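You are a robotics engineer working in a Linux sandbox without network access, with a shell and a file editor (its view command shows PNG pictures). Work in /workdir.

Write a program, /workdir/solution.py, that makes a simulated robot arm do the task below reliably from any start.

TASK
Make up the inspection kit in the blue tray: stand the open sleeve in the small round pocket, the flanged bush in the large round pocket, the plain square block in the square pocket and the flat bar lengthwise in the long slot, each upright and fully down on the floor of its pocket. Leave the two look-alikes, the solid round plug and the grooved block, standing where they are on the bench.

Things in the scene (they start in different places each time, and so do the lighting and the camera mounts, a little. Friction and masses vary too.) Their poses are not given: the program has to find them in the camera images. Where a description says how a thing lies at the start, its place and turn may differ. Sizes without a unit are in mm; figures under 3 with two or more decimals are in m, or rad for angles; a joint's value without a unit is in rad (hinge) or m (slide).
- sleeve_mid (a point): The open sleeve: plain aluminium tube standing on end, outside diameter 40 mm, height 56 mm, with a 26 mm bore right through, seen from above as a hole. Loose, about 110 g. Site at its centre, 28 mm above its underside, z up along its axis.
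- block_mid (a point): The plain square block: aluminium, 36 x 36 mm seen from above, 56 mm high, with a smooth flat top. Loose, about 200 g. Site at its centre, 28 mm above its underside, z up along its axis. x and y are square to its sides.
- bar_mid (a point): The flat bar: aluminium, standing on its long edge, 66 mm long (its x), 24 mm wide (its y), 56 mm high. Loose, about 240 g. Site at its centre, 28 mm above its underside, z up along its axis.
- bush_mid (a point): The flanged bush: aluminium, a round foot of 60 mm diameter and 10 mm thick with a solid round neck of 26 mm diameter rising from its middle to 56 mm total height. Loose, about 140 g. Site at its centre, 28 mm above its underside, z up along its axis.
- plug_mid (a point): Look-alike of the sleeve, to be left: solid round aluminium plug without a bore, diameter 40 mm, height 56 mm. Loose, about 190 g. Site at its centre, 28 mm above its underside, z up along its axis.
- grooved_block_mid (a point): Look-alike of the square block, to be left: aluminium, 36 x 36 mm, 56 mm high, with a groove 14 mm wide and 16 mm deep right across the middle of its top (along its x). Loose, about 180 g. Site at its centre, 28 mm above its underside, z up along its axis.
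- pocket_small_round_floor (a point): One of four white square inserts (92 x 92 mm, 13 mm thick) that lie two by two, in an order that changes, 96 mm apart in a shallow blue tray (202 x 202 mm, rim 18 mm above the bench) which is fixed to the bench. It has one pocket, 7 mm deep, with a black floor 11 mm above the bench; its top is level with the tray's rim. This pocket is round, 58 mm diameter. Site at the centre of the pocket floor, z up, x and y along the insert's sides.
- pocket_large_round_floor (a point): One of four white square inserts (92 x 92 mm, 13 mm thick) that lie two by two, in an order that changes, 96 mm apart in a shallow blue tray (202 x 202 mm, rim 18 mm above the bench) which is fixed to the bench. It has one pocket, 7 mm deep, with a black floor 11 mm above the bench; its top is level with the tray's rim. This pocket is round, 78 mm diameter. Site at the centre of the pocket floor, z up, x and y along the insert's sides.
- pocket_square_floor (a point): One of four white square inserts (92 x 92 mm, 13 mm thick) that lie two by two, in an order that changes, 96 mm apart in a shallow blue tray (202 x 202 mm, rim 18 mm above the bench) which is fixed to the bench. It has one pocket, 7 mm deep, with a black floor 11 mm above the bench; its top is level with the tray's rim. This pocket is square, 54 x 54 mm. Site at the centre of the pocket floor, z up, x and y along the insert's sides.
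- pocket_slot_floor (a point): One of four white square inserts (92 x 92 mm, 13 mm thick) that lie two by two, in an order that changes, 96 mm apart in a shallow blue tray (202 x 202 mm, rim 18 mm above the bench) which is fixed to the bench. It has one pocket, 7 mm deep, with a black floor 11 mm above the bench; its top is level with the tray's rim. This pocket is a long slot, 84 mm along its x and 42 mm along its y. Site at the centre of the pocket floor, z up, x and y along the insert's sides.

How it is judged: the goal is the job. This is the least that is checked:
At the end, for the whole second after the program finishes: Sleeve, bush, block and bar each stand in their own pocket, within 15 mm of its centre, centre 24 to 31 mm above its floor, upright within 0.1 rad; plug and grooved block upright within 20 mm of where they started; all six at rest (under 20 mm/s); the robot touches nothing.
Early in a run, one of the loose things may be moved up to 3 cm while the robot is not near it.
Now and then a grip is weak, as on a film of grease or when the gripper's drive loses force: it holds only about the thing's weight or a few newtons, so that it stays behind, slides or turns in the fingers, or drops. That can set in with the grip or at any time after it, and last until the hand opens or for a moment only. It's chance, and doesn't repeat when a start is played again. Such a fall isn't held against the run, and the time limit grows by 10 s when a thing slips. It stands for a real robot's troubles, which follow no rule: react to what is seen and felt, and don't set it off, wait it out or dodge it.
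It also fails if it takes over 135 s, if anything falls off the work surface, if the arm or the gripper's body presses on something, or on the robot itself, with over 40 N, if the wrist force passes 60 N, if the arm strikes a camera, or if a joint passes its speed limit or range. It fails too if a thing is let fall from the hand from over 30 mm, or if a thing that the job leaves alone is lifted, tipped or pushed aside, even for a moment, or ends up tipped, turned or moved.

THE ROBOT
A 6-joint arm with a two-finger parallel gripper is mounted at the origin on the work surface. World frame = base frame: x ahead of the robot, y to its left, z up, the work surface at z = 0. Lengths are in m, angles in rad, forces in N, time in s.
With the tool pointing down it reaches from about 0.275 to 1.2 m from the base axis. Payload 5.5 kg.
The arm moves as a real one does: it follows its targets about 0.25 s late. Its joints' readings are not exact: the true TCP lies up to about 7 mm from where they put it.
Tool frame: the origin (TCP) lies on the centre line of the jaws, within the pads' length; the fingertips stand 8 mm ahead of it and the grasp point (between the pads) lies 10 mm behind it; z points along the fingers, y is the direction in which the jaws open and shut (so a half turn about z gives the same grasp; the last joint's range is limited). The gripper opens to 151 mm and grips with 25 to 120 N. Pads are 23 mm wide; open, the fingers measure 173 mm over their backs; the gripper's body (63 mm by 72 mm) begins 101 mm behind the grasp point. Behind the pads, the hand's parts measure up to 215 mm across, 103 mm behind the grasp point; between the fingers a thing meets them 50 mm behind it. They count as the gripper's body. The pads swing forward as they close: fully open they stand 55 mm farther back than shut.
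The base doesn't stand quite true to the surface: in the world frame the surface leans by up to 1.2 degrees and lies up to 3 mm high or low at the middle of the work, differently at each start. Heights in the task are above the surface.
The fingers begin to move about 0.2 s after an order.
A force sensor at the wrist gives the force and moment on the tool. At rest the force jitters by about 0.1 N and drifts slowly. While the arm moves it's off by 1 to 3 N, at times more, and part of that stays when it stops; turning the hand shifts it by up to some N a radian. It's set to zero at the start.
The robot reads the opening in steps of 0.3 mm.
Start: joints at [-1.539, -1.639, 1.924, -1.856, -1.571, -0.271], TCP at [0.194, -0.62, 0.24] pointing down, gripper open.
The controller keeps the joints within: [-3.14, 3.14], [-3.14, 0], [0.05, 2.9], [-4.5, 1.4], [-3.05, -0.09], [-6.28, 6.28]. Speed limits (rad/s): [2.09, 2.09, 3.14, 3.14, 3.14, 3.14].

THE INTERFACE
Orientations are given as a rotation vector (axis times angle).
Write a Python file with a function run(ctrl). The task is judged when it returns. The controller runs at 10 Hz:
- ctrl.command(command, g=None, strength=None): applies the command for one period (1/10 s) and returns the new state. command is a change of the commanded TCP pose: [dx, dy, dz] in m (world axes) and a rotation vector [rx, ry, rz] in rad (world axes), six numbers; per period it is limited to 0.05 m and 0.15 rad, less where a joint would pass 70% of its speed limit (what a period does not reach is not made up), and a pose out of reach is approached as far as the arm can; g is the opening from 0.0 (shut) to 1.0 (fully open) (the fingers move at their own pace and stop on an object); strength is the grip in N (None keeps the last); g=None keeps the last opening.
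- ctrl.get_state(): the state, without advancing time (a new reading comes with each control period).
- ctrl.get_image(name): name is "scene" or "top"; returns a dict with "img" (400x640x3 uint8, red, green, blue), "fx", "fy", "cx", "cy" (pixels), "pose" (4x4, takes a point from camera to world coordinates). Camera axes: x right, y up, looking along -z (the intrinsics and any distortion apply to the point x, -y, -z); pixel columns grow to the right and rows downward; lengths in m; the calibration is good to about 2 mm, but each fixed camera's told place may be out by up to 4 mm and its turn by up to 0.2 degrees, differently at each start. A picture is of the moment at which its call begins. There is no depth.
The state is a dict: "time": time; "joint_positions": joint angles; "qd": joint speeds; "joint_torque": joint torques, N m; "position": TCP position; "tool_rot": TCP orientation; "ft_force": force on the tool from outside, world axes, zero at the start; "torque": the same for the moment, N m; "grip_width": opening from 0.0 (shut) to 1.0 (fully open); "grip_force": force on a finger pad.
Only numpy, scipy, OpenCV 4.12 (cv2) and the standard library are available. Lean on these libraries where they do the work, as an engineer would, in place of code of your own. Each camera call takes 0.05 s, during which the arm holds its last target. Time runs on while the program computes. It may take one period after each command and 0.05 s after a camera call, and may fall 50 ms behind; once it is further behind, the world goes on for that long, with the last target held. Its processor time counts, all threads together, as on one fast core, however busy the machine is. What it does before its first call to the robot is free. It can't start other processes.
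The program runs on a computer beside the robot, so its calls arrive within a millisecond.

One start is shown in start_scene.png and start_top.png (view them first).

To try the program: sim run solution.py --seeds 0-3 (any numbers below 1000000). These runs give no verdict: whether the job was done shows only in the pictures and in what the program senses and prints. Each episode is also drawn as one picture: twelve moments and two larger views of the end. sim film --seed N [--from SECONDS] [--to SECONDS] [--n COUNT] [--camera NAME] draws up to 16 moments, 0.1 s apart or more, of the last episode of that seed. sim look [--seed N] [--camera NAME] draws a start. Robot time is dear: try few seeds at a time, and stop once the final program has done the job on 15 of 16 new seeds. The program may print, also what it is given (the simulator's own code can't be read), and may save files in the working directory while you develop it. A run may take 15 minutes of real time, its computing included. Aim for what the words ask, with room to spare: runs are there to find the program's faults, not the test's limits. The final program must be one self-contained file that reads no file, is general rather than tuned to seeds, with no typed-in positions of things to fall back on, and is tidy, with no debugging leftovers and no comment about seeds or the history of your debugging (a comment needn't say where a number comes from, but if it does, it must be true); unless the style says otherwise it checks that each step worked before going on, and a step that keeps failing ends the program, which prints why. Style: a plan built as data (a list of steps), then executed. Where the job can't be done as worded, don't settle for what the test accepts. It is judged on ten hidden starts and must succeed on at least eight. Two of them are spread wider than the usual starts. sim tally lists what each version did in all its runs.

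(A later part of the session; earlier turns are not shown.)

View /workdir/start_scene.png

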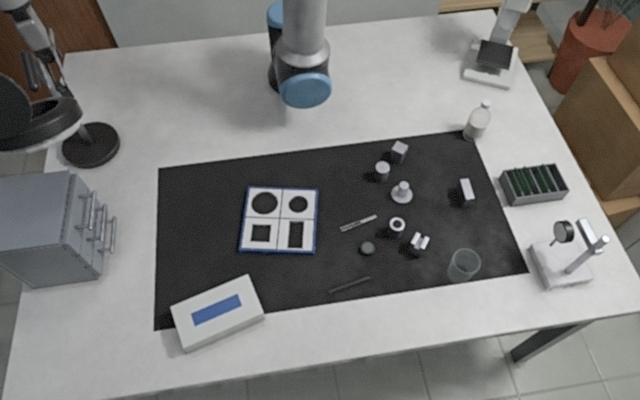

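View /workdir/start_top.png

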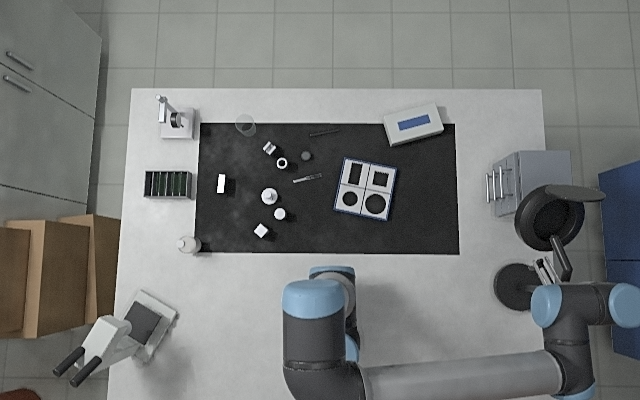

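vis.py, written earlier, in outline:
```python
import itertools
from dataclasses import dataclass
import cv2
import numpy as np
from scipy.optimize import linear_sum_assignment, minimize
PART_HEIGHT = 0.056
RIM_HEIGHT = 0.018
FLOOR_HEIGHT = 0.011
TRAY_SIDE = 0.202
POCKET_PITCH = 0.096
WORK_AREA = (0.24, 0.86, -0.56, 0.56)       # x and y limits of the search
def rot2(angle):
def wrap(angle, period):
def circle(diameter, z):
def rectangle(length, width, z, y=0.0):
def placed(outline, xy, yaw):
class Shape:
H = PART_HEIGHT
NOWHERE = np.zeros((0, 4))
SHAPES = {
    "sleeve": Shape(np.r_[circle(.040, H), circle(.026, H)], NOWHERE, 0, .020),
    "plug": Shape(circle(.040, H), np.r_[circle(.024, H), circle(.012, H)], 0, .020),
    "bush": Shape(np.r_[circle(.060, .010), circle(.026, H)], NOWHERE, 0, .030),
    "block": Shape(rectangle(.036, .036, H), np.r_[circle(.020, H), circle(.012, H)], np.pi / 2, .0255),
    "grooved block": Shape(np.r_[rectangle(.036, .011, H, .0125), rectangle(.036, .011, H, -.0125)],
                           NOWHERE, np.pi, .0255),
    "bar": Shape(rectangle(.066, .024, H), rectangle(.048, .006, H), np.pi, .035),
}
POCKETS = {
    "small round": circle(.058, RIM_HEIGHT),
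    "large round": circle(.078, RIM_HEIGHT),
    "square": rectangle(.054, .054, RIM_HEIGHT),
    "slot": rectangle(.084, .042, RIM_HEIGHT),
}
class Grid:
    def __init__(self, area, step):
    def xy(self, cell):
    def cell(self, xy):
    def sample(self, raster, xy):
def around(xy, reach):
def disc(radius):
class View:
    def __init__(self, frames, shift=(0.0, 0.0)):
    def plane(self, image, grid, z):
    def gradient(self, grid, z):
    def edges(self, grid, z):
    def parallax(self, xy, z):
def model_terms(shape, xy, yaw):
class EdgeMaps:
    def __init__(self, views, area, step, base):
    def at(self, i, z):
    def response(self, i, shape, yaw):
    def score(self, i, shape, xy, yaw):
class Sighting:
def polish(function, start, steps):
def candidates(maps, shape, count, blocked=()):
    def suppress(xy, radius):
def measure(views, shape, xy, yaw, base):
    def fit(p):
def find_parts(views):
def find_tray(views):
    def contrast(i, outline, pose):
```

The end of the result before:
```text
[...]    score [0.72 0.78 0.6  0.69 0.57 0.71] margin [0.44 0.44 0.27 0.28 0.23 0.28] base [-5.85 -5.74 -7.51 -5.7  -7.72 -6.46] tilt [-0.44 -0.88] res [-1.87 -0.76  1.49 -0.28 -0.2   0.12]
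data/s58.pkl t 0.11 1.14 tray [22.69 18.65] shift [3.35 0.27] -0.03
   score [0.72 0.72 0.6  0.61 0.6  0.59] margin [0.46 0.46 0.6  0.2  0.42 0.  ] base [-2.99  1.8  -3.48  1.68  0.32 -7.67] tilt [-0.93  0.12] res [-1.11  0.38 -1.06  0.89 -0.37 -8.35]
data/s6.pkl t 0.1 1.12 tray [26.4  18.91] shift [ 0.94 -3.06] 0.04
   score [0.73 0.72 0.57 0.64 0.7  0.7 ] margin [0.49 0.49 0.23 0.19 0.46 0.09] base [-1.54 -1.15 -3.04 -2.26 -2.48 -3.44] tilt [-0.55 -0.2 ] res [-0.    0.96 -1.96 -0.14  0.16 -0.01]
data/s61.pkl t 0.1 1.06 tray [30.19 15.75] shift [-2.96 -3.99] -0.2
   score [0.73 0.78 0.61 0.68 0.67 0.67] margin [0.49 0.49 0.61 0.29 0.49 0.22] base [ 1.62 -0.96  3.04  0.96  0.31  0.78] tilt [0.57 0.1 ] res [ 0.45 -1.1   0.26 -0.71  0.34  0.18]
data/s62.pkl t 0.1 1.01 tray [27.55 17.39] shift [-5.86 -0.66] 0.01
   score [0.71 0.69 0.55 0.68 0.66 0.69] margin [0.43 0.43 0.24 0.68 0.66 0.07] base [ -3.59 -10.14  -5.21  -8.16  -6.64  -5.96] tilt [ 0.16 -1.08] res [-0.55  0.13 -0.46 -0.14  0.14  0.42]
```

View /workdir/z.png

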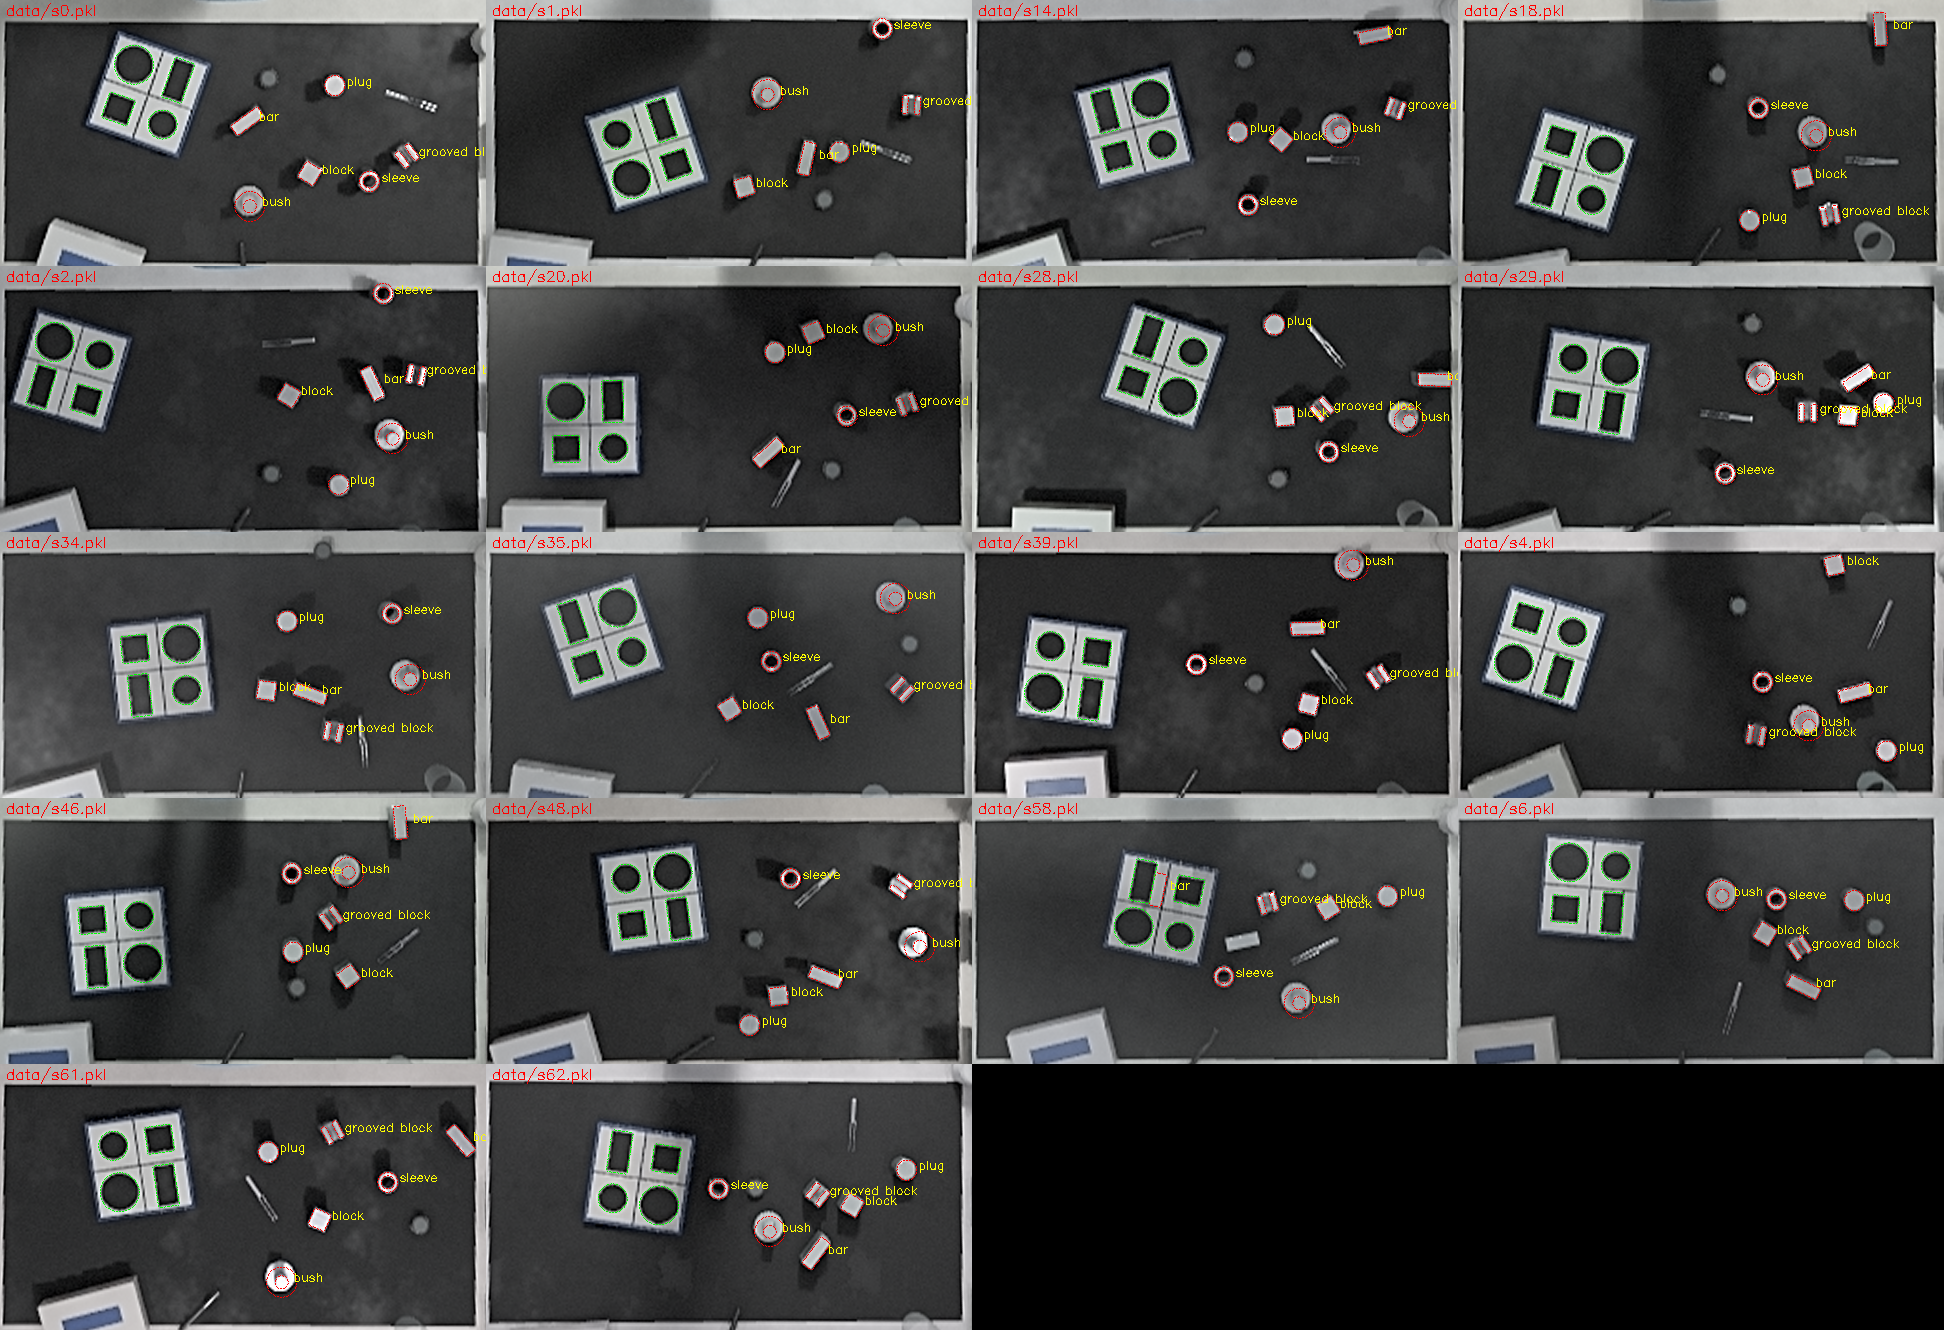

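```bash
cd /workdir; cat > tz.py <<'E'
import vis,pickle,sys,cv2,numpy as np
from vis import *
rows=[]
for s in sys.argv[1:]:
    d=pickle.load(open(f'data/s{s}.pkl','rb'))
    fr=[[i for n,i in d['im'] if n==c][:2] for c in ('top','scene')]
    v=[View(x) for x in fr];pk,sc,po=find_tray(v);v[1]=View(fr[1],po[0][:2]-po[1][:2]);P=find_parts(v)
    for w in v:
        row=[]
        for n,p in P.items():
            g=Grid(around(p.xy,.05),.0004)
            im=np.clip(w.plane(w.rgb,g,.056+p.base),0,255).astype('uint8')[:250,:250].copy()
            for q in placed(SHAPES[n].edges,p.xy,p.yaw):
                cv2.circle(im,np.rint(g.cell(q[:2]+w.parallax(p.xy,.056)*(.056-q[2]))).astype(int)[::-1].tolist(),1,(255,0,0),-1)
            row.append(im)
        rows.append(np.hstack(row))
cv2.imwrite('z.png',np.vstack(rows)[...,::-1])
E
python3 tz.py 1 46 39
cat vis.py > exp1.py; cat >> exp1.py <<'E'
from scipy.spatial.transform import Rotation as Rot
np.set_printoptions(precision=2,suppress=True,linewidth=200)
def down(yaw): return Rot.from_euler('z',yaw)*Rot.from_euler('x',np.pi)
def run(ctrl):
    fr=[[ctrl.get_image(c) for _ in range(2)] for c in ('top','scene')]
    v=[View(x) for x in fr];pk,sc,po=find_tray(v)
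    s=ctrl.get_state();P=s['position'].copy();R=Rot.from_rotvec(s['tool_rot'])
    print('yaw0',R.as_euler('xyz'), 'shift',(po[0]-po[1])*1e3)
    def step(dp=(0,0,0),dr=(0,0,0),g=None,log=True):
        nonlocal P,R,s
        s=ctrl.command([*dp,*dr],g=g);P=P+dp;R=Rot.from_rotvec(dr)*R
        if log: print('%.1f'%s['time'],(P-[*c,0])*1e3,(s['position']-[*c,0])*1e3,s['ft_force'],s['torque'],'%.1f %.1f'%(s['grip_width']*151,s['grip_force']))
    def go(p,r,n,**k):
        dp=p-P;dr=(r*R.inv()).as_rotvec();u=np.linspace(0,1,n+1);u=np.diff(3*u*u-2*u**3)
        for a in u: step(dp*a,dr*a,**k)
    c,yaw=pk['square']; yaw=wrap(yaw+np.pi/2,np.pi/2)-np.pi/2
    go(np.r_[c,.08],down(yaw),24,g=0)
    go(np.r_[c,.035],down(yaw),6)
    for i in range(5): step()
    def touch(d,v):
        f0=s['ft_force'].copy()
        for i in range(40):
            step(np.array(d)*v*.1)
            if (f0-s['ft_force'])@d>4: break
        for i in range(4): step()
        return s['position'].copy()
    p=touch(np.array([0,0,-1.]),.01)
    z=p[2]+.003
    go(np.r_[c,z],R,2)
    for i in range(3): step()
    for a in (0,np.pi,np.pi/2,-np.pi/2):
        print('wall',a)
        p=touch(np.array([np.cos(yaw+a),np.sin(yaw+a),0]),.015)
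        go(np.r_[c,z],R,4)
        for i in range(3): step()
    go(np.r_[c,.1],R,6)
    for g in (.4,1.,.3):
      for i in range(14): step(g=g)
E
sim run exp1.py --seeds 0
```

View /workdir/z.png

```text
seed 0: stopped at 5.33 s: the force at the wrist passed 60 N (5.33 s, 0.07 s of it while the program computed)
  peaks (forces smoothed over 0.04 s; joint_speed as a share of its limit): {'wrist_N': 62.63, 'joint_speed': 0.29}
  printed:
    yaw0 [-3.14 -0.   -1.27] shift [13.05  0.47 -2.97]
    0.4 [-296.17 -399.01  239.2 ] [-297.62 -400.97  239.98] [-0.23  0.01  0.35] [-0.02  0.02  0.  ] 150.9 0.0
    0.5 [-291.82 -393.15  236.86] [-297.07 -400.24  239.67] [-0.14 -0.62 -0.26] [-0.07  0.06  0.  ] 150.9 0.0
    0.6 [-284.89 -383.81  233.14] [-295.13 -397.66  238.68] [-1.21  0.17 -0.84] [-0.09  0.09  0.  ] 141.1 0.0
    0.7 [-275.63 -371.34  228.16] [-291.2  -392.44  236.58] [-1.84 -0.22  0.46] [-0.1   0.09  0.  ] 127.1 0.0
    0.8 [-264.3  -356.08  222.07] [-285.02 -384.19  233.22] [-2.02 -0.15  0.92] [-0.09  0.09  0.  ] 109.8 0.0
    0.9 [-251.17 -338.38  215.01] [-276.59 -373.16  228.89] [-0.82 -0.85 -0.66] [-0.1   0.09  0.  ] 89.7 0.0
    1.0 [-236.48 -318.6   207.12] [-266.05 -359.31  223.38] [-1.93 -0.97 -0.62] [-0.08  0.06  0.01] 72.6 0.0
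    1.1 [-220.5  -297.07  198.53] [-253.62 -342.95  216.83] [-0.63  0.87  0.24] [-0.08  0.07  0.  ] 56.7 0.0
    1.2 [-203.49 -274.15  189.38] [-239.55 -324.41  209.42] [-0.21 -1.2   0.15] [-0.06  0.05 -0.  ] 40.5 0.0
    1.3 [-185.7  -250.19  179.82] [-224.11 -304.03  201.23] [-1.25 -0.36  0.12] [-0.05  0.04 -0.  ] 24.6 0.0
    1.4 [-167.4  -225.53  169.98] [-207.52 -282.12  192.46] [-0.54  1.67 -1.71] [-0.04  0.04  0.01] 8.4 0.0
    1.5 [-148.84 -200.52  160.01] [-190.09 -259.02  183.16] [-0.09  0.27  0.49] [-0.01  0.04 -0.  ] 0.0 0.0
    1.6 [-130.28 -175.51  150.03] [-172.08 -235.11  173.56] [-1.03  0.42 -0.2 ] [-0.01  0.01  0.  ] 0.0 0.0
    1.7 [-111.97 -150.86  140.19] [-153.78 -210.68  163.72] [-0.4  -0.82 -0.21] [0.   0.   0.01] 0.0 0.0
    1.8 [ -94.19 -126.89  130.63] [-135.44 -186.14  153.84] [-0.61  1.51 -0.94] [ 0.01 -0.01  0.01] 0.0 0.0
    1.9 [ -77.18 -103.97  121.48] [-117.31 -161.8   144.07] [ 0.74 -0.15 -0.1 ] [ 0.03 -0.02  0.  ] -0.0 0.0
    2.0 [-61.2  -82.45 112.9 ] [ -99.66 -137.96  134.53] [ 0.19 -0.93 -0.12] [ 0.04 -0.04  0.  ] 0.0 0.0
    2.1 [-46.51 -62.66 105.  ] [ -82.77 -115.01  125.36] [ 0.02  0.02 -0.57] [ 0.04 -0.03 -0.01] 0.0 0.0
    2.2 [-33.38 -44.97  97.94] [-66.85 -93.28 116.67] [-1.26  0.42 -0.24] [ 0.07 -0.04 -0.  ] -0.0 0.0
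    2.3 [-22.05 -29.71  91.85] [-52.19 -73.11 108.7 ] [1.26 1.02 0.49] [ 0.07 -0.04 -0.01] 0.0 0.0
    2.4 [-12.79 -17.23  86.88] [-38.97 -54.87 101.51] [-0.89 -0.11 -0.35] [ 0.08 -0.06 -0.01] -0.0 0.0
    2.5 [-5.86 -7.89 83.15] [-27.48 -38.89  95.19] [-0.27  0.9  -0.44] [ 0.09 -0.08 -0.  ] -0.0 0.0
    2.6 [-1.51 -2.03 80.81] [-17.97 -25.52  89.93] [-0.03  0.21  0.15] [ 0.1  -0.09 -0.  ] 0.0 0.0
    2.7 [ 0.  0. 80.] [-10.63 -15.16  85.92] [ 0.81  0.94 -0.76] [ 0.12 -0.09 -0.  ] 0.0 0.0
    2.8 [ 0.    0.   76.67] [-5.68 -8.11 83.01] [ 1.07  0.99 -1.23] [ 0.11 -0.08 -0.01] -0.0 0.0
    2.9 [ 0.    0.   68.33] [-2.77 -4.1  80.24] [ 0.5  -0.24  0.22] [ 0.07 -0.06 -0.01] -0.0 0.0
    3.0 [ 0.   0.  57.5] [-1.23 -2.09 75.71] [0.66 0.14 0.54] [ 0.05 -0.04  0.01] 0.0 0.0
    3.1 [ 0.    0.   46.67] [-0.46 -1.09 68.64] [0.74 0.89 0.78] [ 0.02 -0.04 -0.  ] 0.0 0.0
    3.2 [ 0.    0.   38.33] [-0.11 -0.62 59.85] [ 0.   -0.25 -0.65] [ 0.01 -0.02  0.  ] 0.0 0.0
    3.3 [ 0.  0. 35.] [-0.04 -0.32 50.91] [ 0.37 -0.07  0.31] [ 0.01 -0.02 -0.01] 0.0 0.0
    3.4 [ 0.  0. 35.] [-0.06 -0.13 43.83] [-0.41 -0.69 -0.86] [-0.   -0.01 -0.01] 0.0 0.0
    3.5 [ 0.  0. 35.] [-0.1  -0.01 39.41] [-0.21  0.32 -0.46] [ 0.01 -0.    0.  ] 0.0 0.0
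    3.6 [ 0.  0. 35.] [-0.08  0.01 37.11] [-0.13  0.05 -0.35] [ 0.02 -0.01  0.  ] 0.0 0.0
    3.7 [ 0.  0. 35.] [-0.06  0.02 35.99] [-0.28  0.   -0.46] [ 0. -0. -0.] 0.0 0.0
    3.8 [ 0.  0. 35.] [-0.03 -0.   35.47] [-0.03 -0.05 -0.29] [ 0.01 -0.   -0.  ] 0.0 0.0
    3.9 [ 0.  0. 34.] [-0.03 -0.01 35.18] [ 0.09 -0.04 -0.16] [ 0.   -0.02 -0.  ] -0.0 0.0
    4.0 [ 0.  0. 33.] [-0.02  0.   34.73] [-0.11 -0.07 -0.15] [ 0.01 -0.   -0.01] -0.0 0.0
    4.1 [ 0.  0. 32.] [-0.01  0.01 34.06] [0.   0.09 0.1 ] [ 0.02 -0.01  0.  ] 0.0 0.0
    4.2 [ 0.  0. 31.] [-0.01 -0.01 33.23] [ 0.    0.01 -0.01] [ 0.01 -0.01  0.01] -0.0 0.0
    4.3 [ 0.  0. 30.] [-0.02 -0.01 32.32] [0.41 0.02 0.12] [ 0.02 -0.02  0.  ] 0.0 0.0
    4.4 [ 0.  0. 29.] [-0.02  0.   31.35] [-0.15  0.25 -0.39] [ 0.01 -0.   -0.  ] 0.0 0.0
    4.5 [ 0.  0. 28.] [-0.   -0.02 30.38] [ 0.32  0.31 -0.54] [ 0.01 -0.02  0.01] 0.0 0.0
    4.6 [ 0.  0. 27.] [-0.01 -0.01 29.38] [ 0.14  0.02 -0.3 ] [ 0.01 -0.02  0.  ] 0.0 0.0
    4.7 [ 0.  0. 26.] [-0.02 -0.02 28.39] [-0.1  -0.26 -0.23] [ 0.01 -0.   -0.  ] 0.0 0.0
    4.8 [ 0.  0. 25.] [-0.02 -0.   27.39] [-0.18 -0.37 -0.01] [ 0.   -0.02  0.  ] -0.0 0.0
    4.9 [ 0.  0. 24.] [-0.03 -0.01 26.38] [-0.01 -0.39 -0.26] [ 0.01 -0.01 -0.  ] -0.0 0.0
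    5.0 [ 0.  0. 23.] [-0.03 -0.01 25.38] [-0.05 -0.2  -0.38] [ 0.01 -0.01 -0.  ] 0.0 0.0
    5.1 [ 0.  0. 22.] [-0.02 -0.   24.38] [ 0.08 -0.36 -0.46] [ 0.   -0.01 -0.  ] 0.0 0.0
    5.2 [ 0.  0. 21.] [-0.   -0.01 23.39] [-0.32 -0.75 -0.1 ] [-0.   -0.   -0.01] 0.0 0.1
    5.3 [ 0.  0. 20.] [ 0.22 -0.18 23.05] [-17.38  14.19  46.96] [6.15 7.02 0.04] 0.0 23.3
seed 0 drawn, picture: /workdir/pics/film_19_0.png
1 run
```

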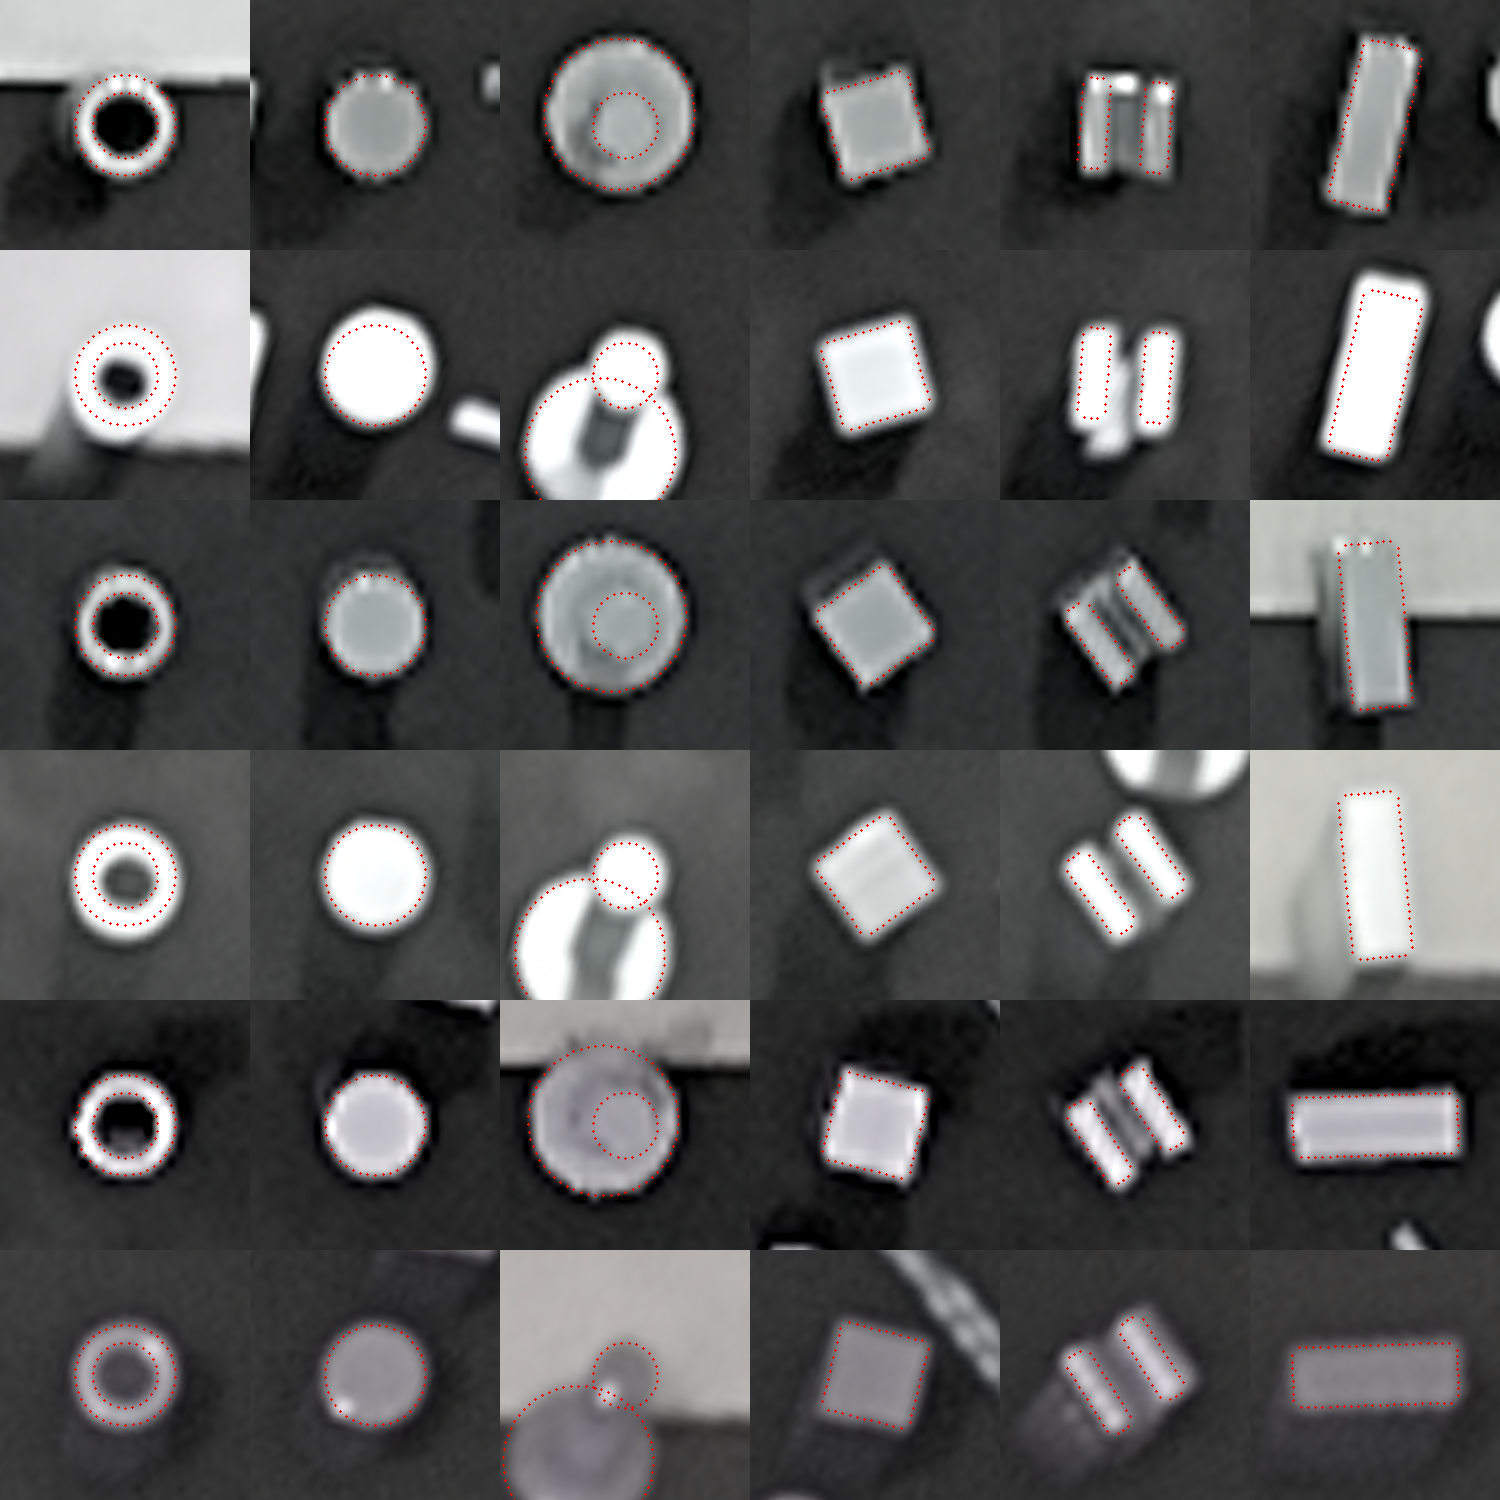

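```bash
cd /workdir; sim film --seed 0 --from 2.5 --to 5.3 --n 4 --camera scene
```

View /workdir/pics/film_19_0.png

```text
picture: /workdir/pics/part_0_0.png
```

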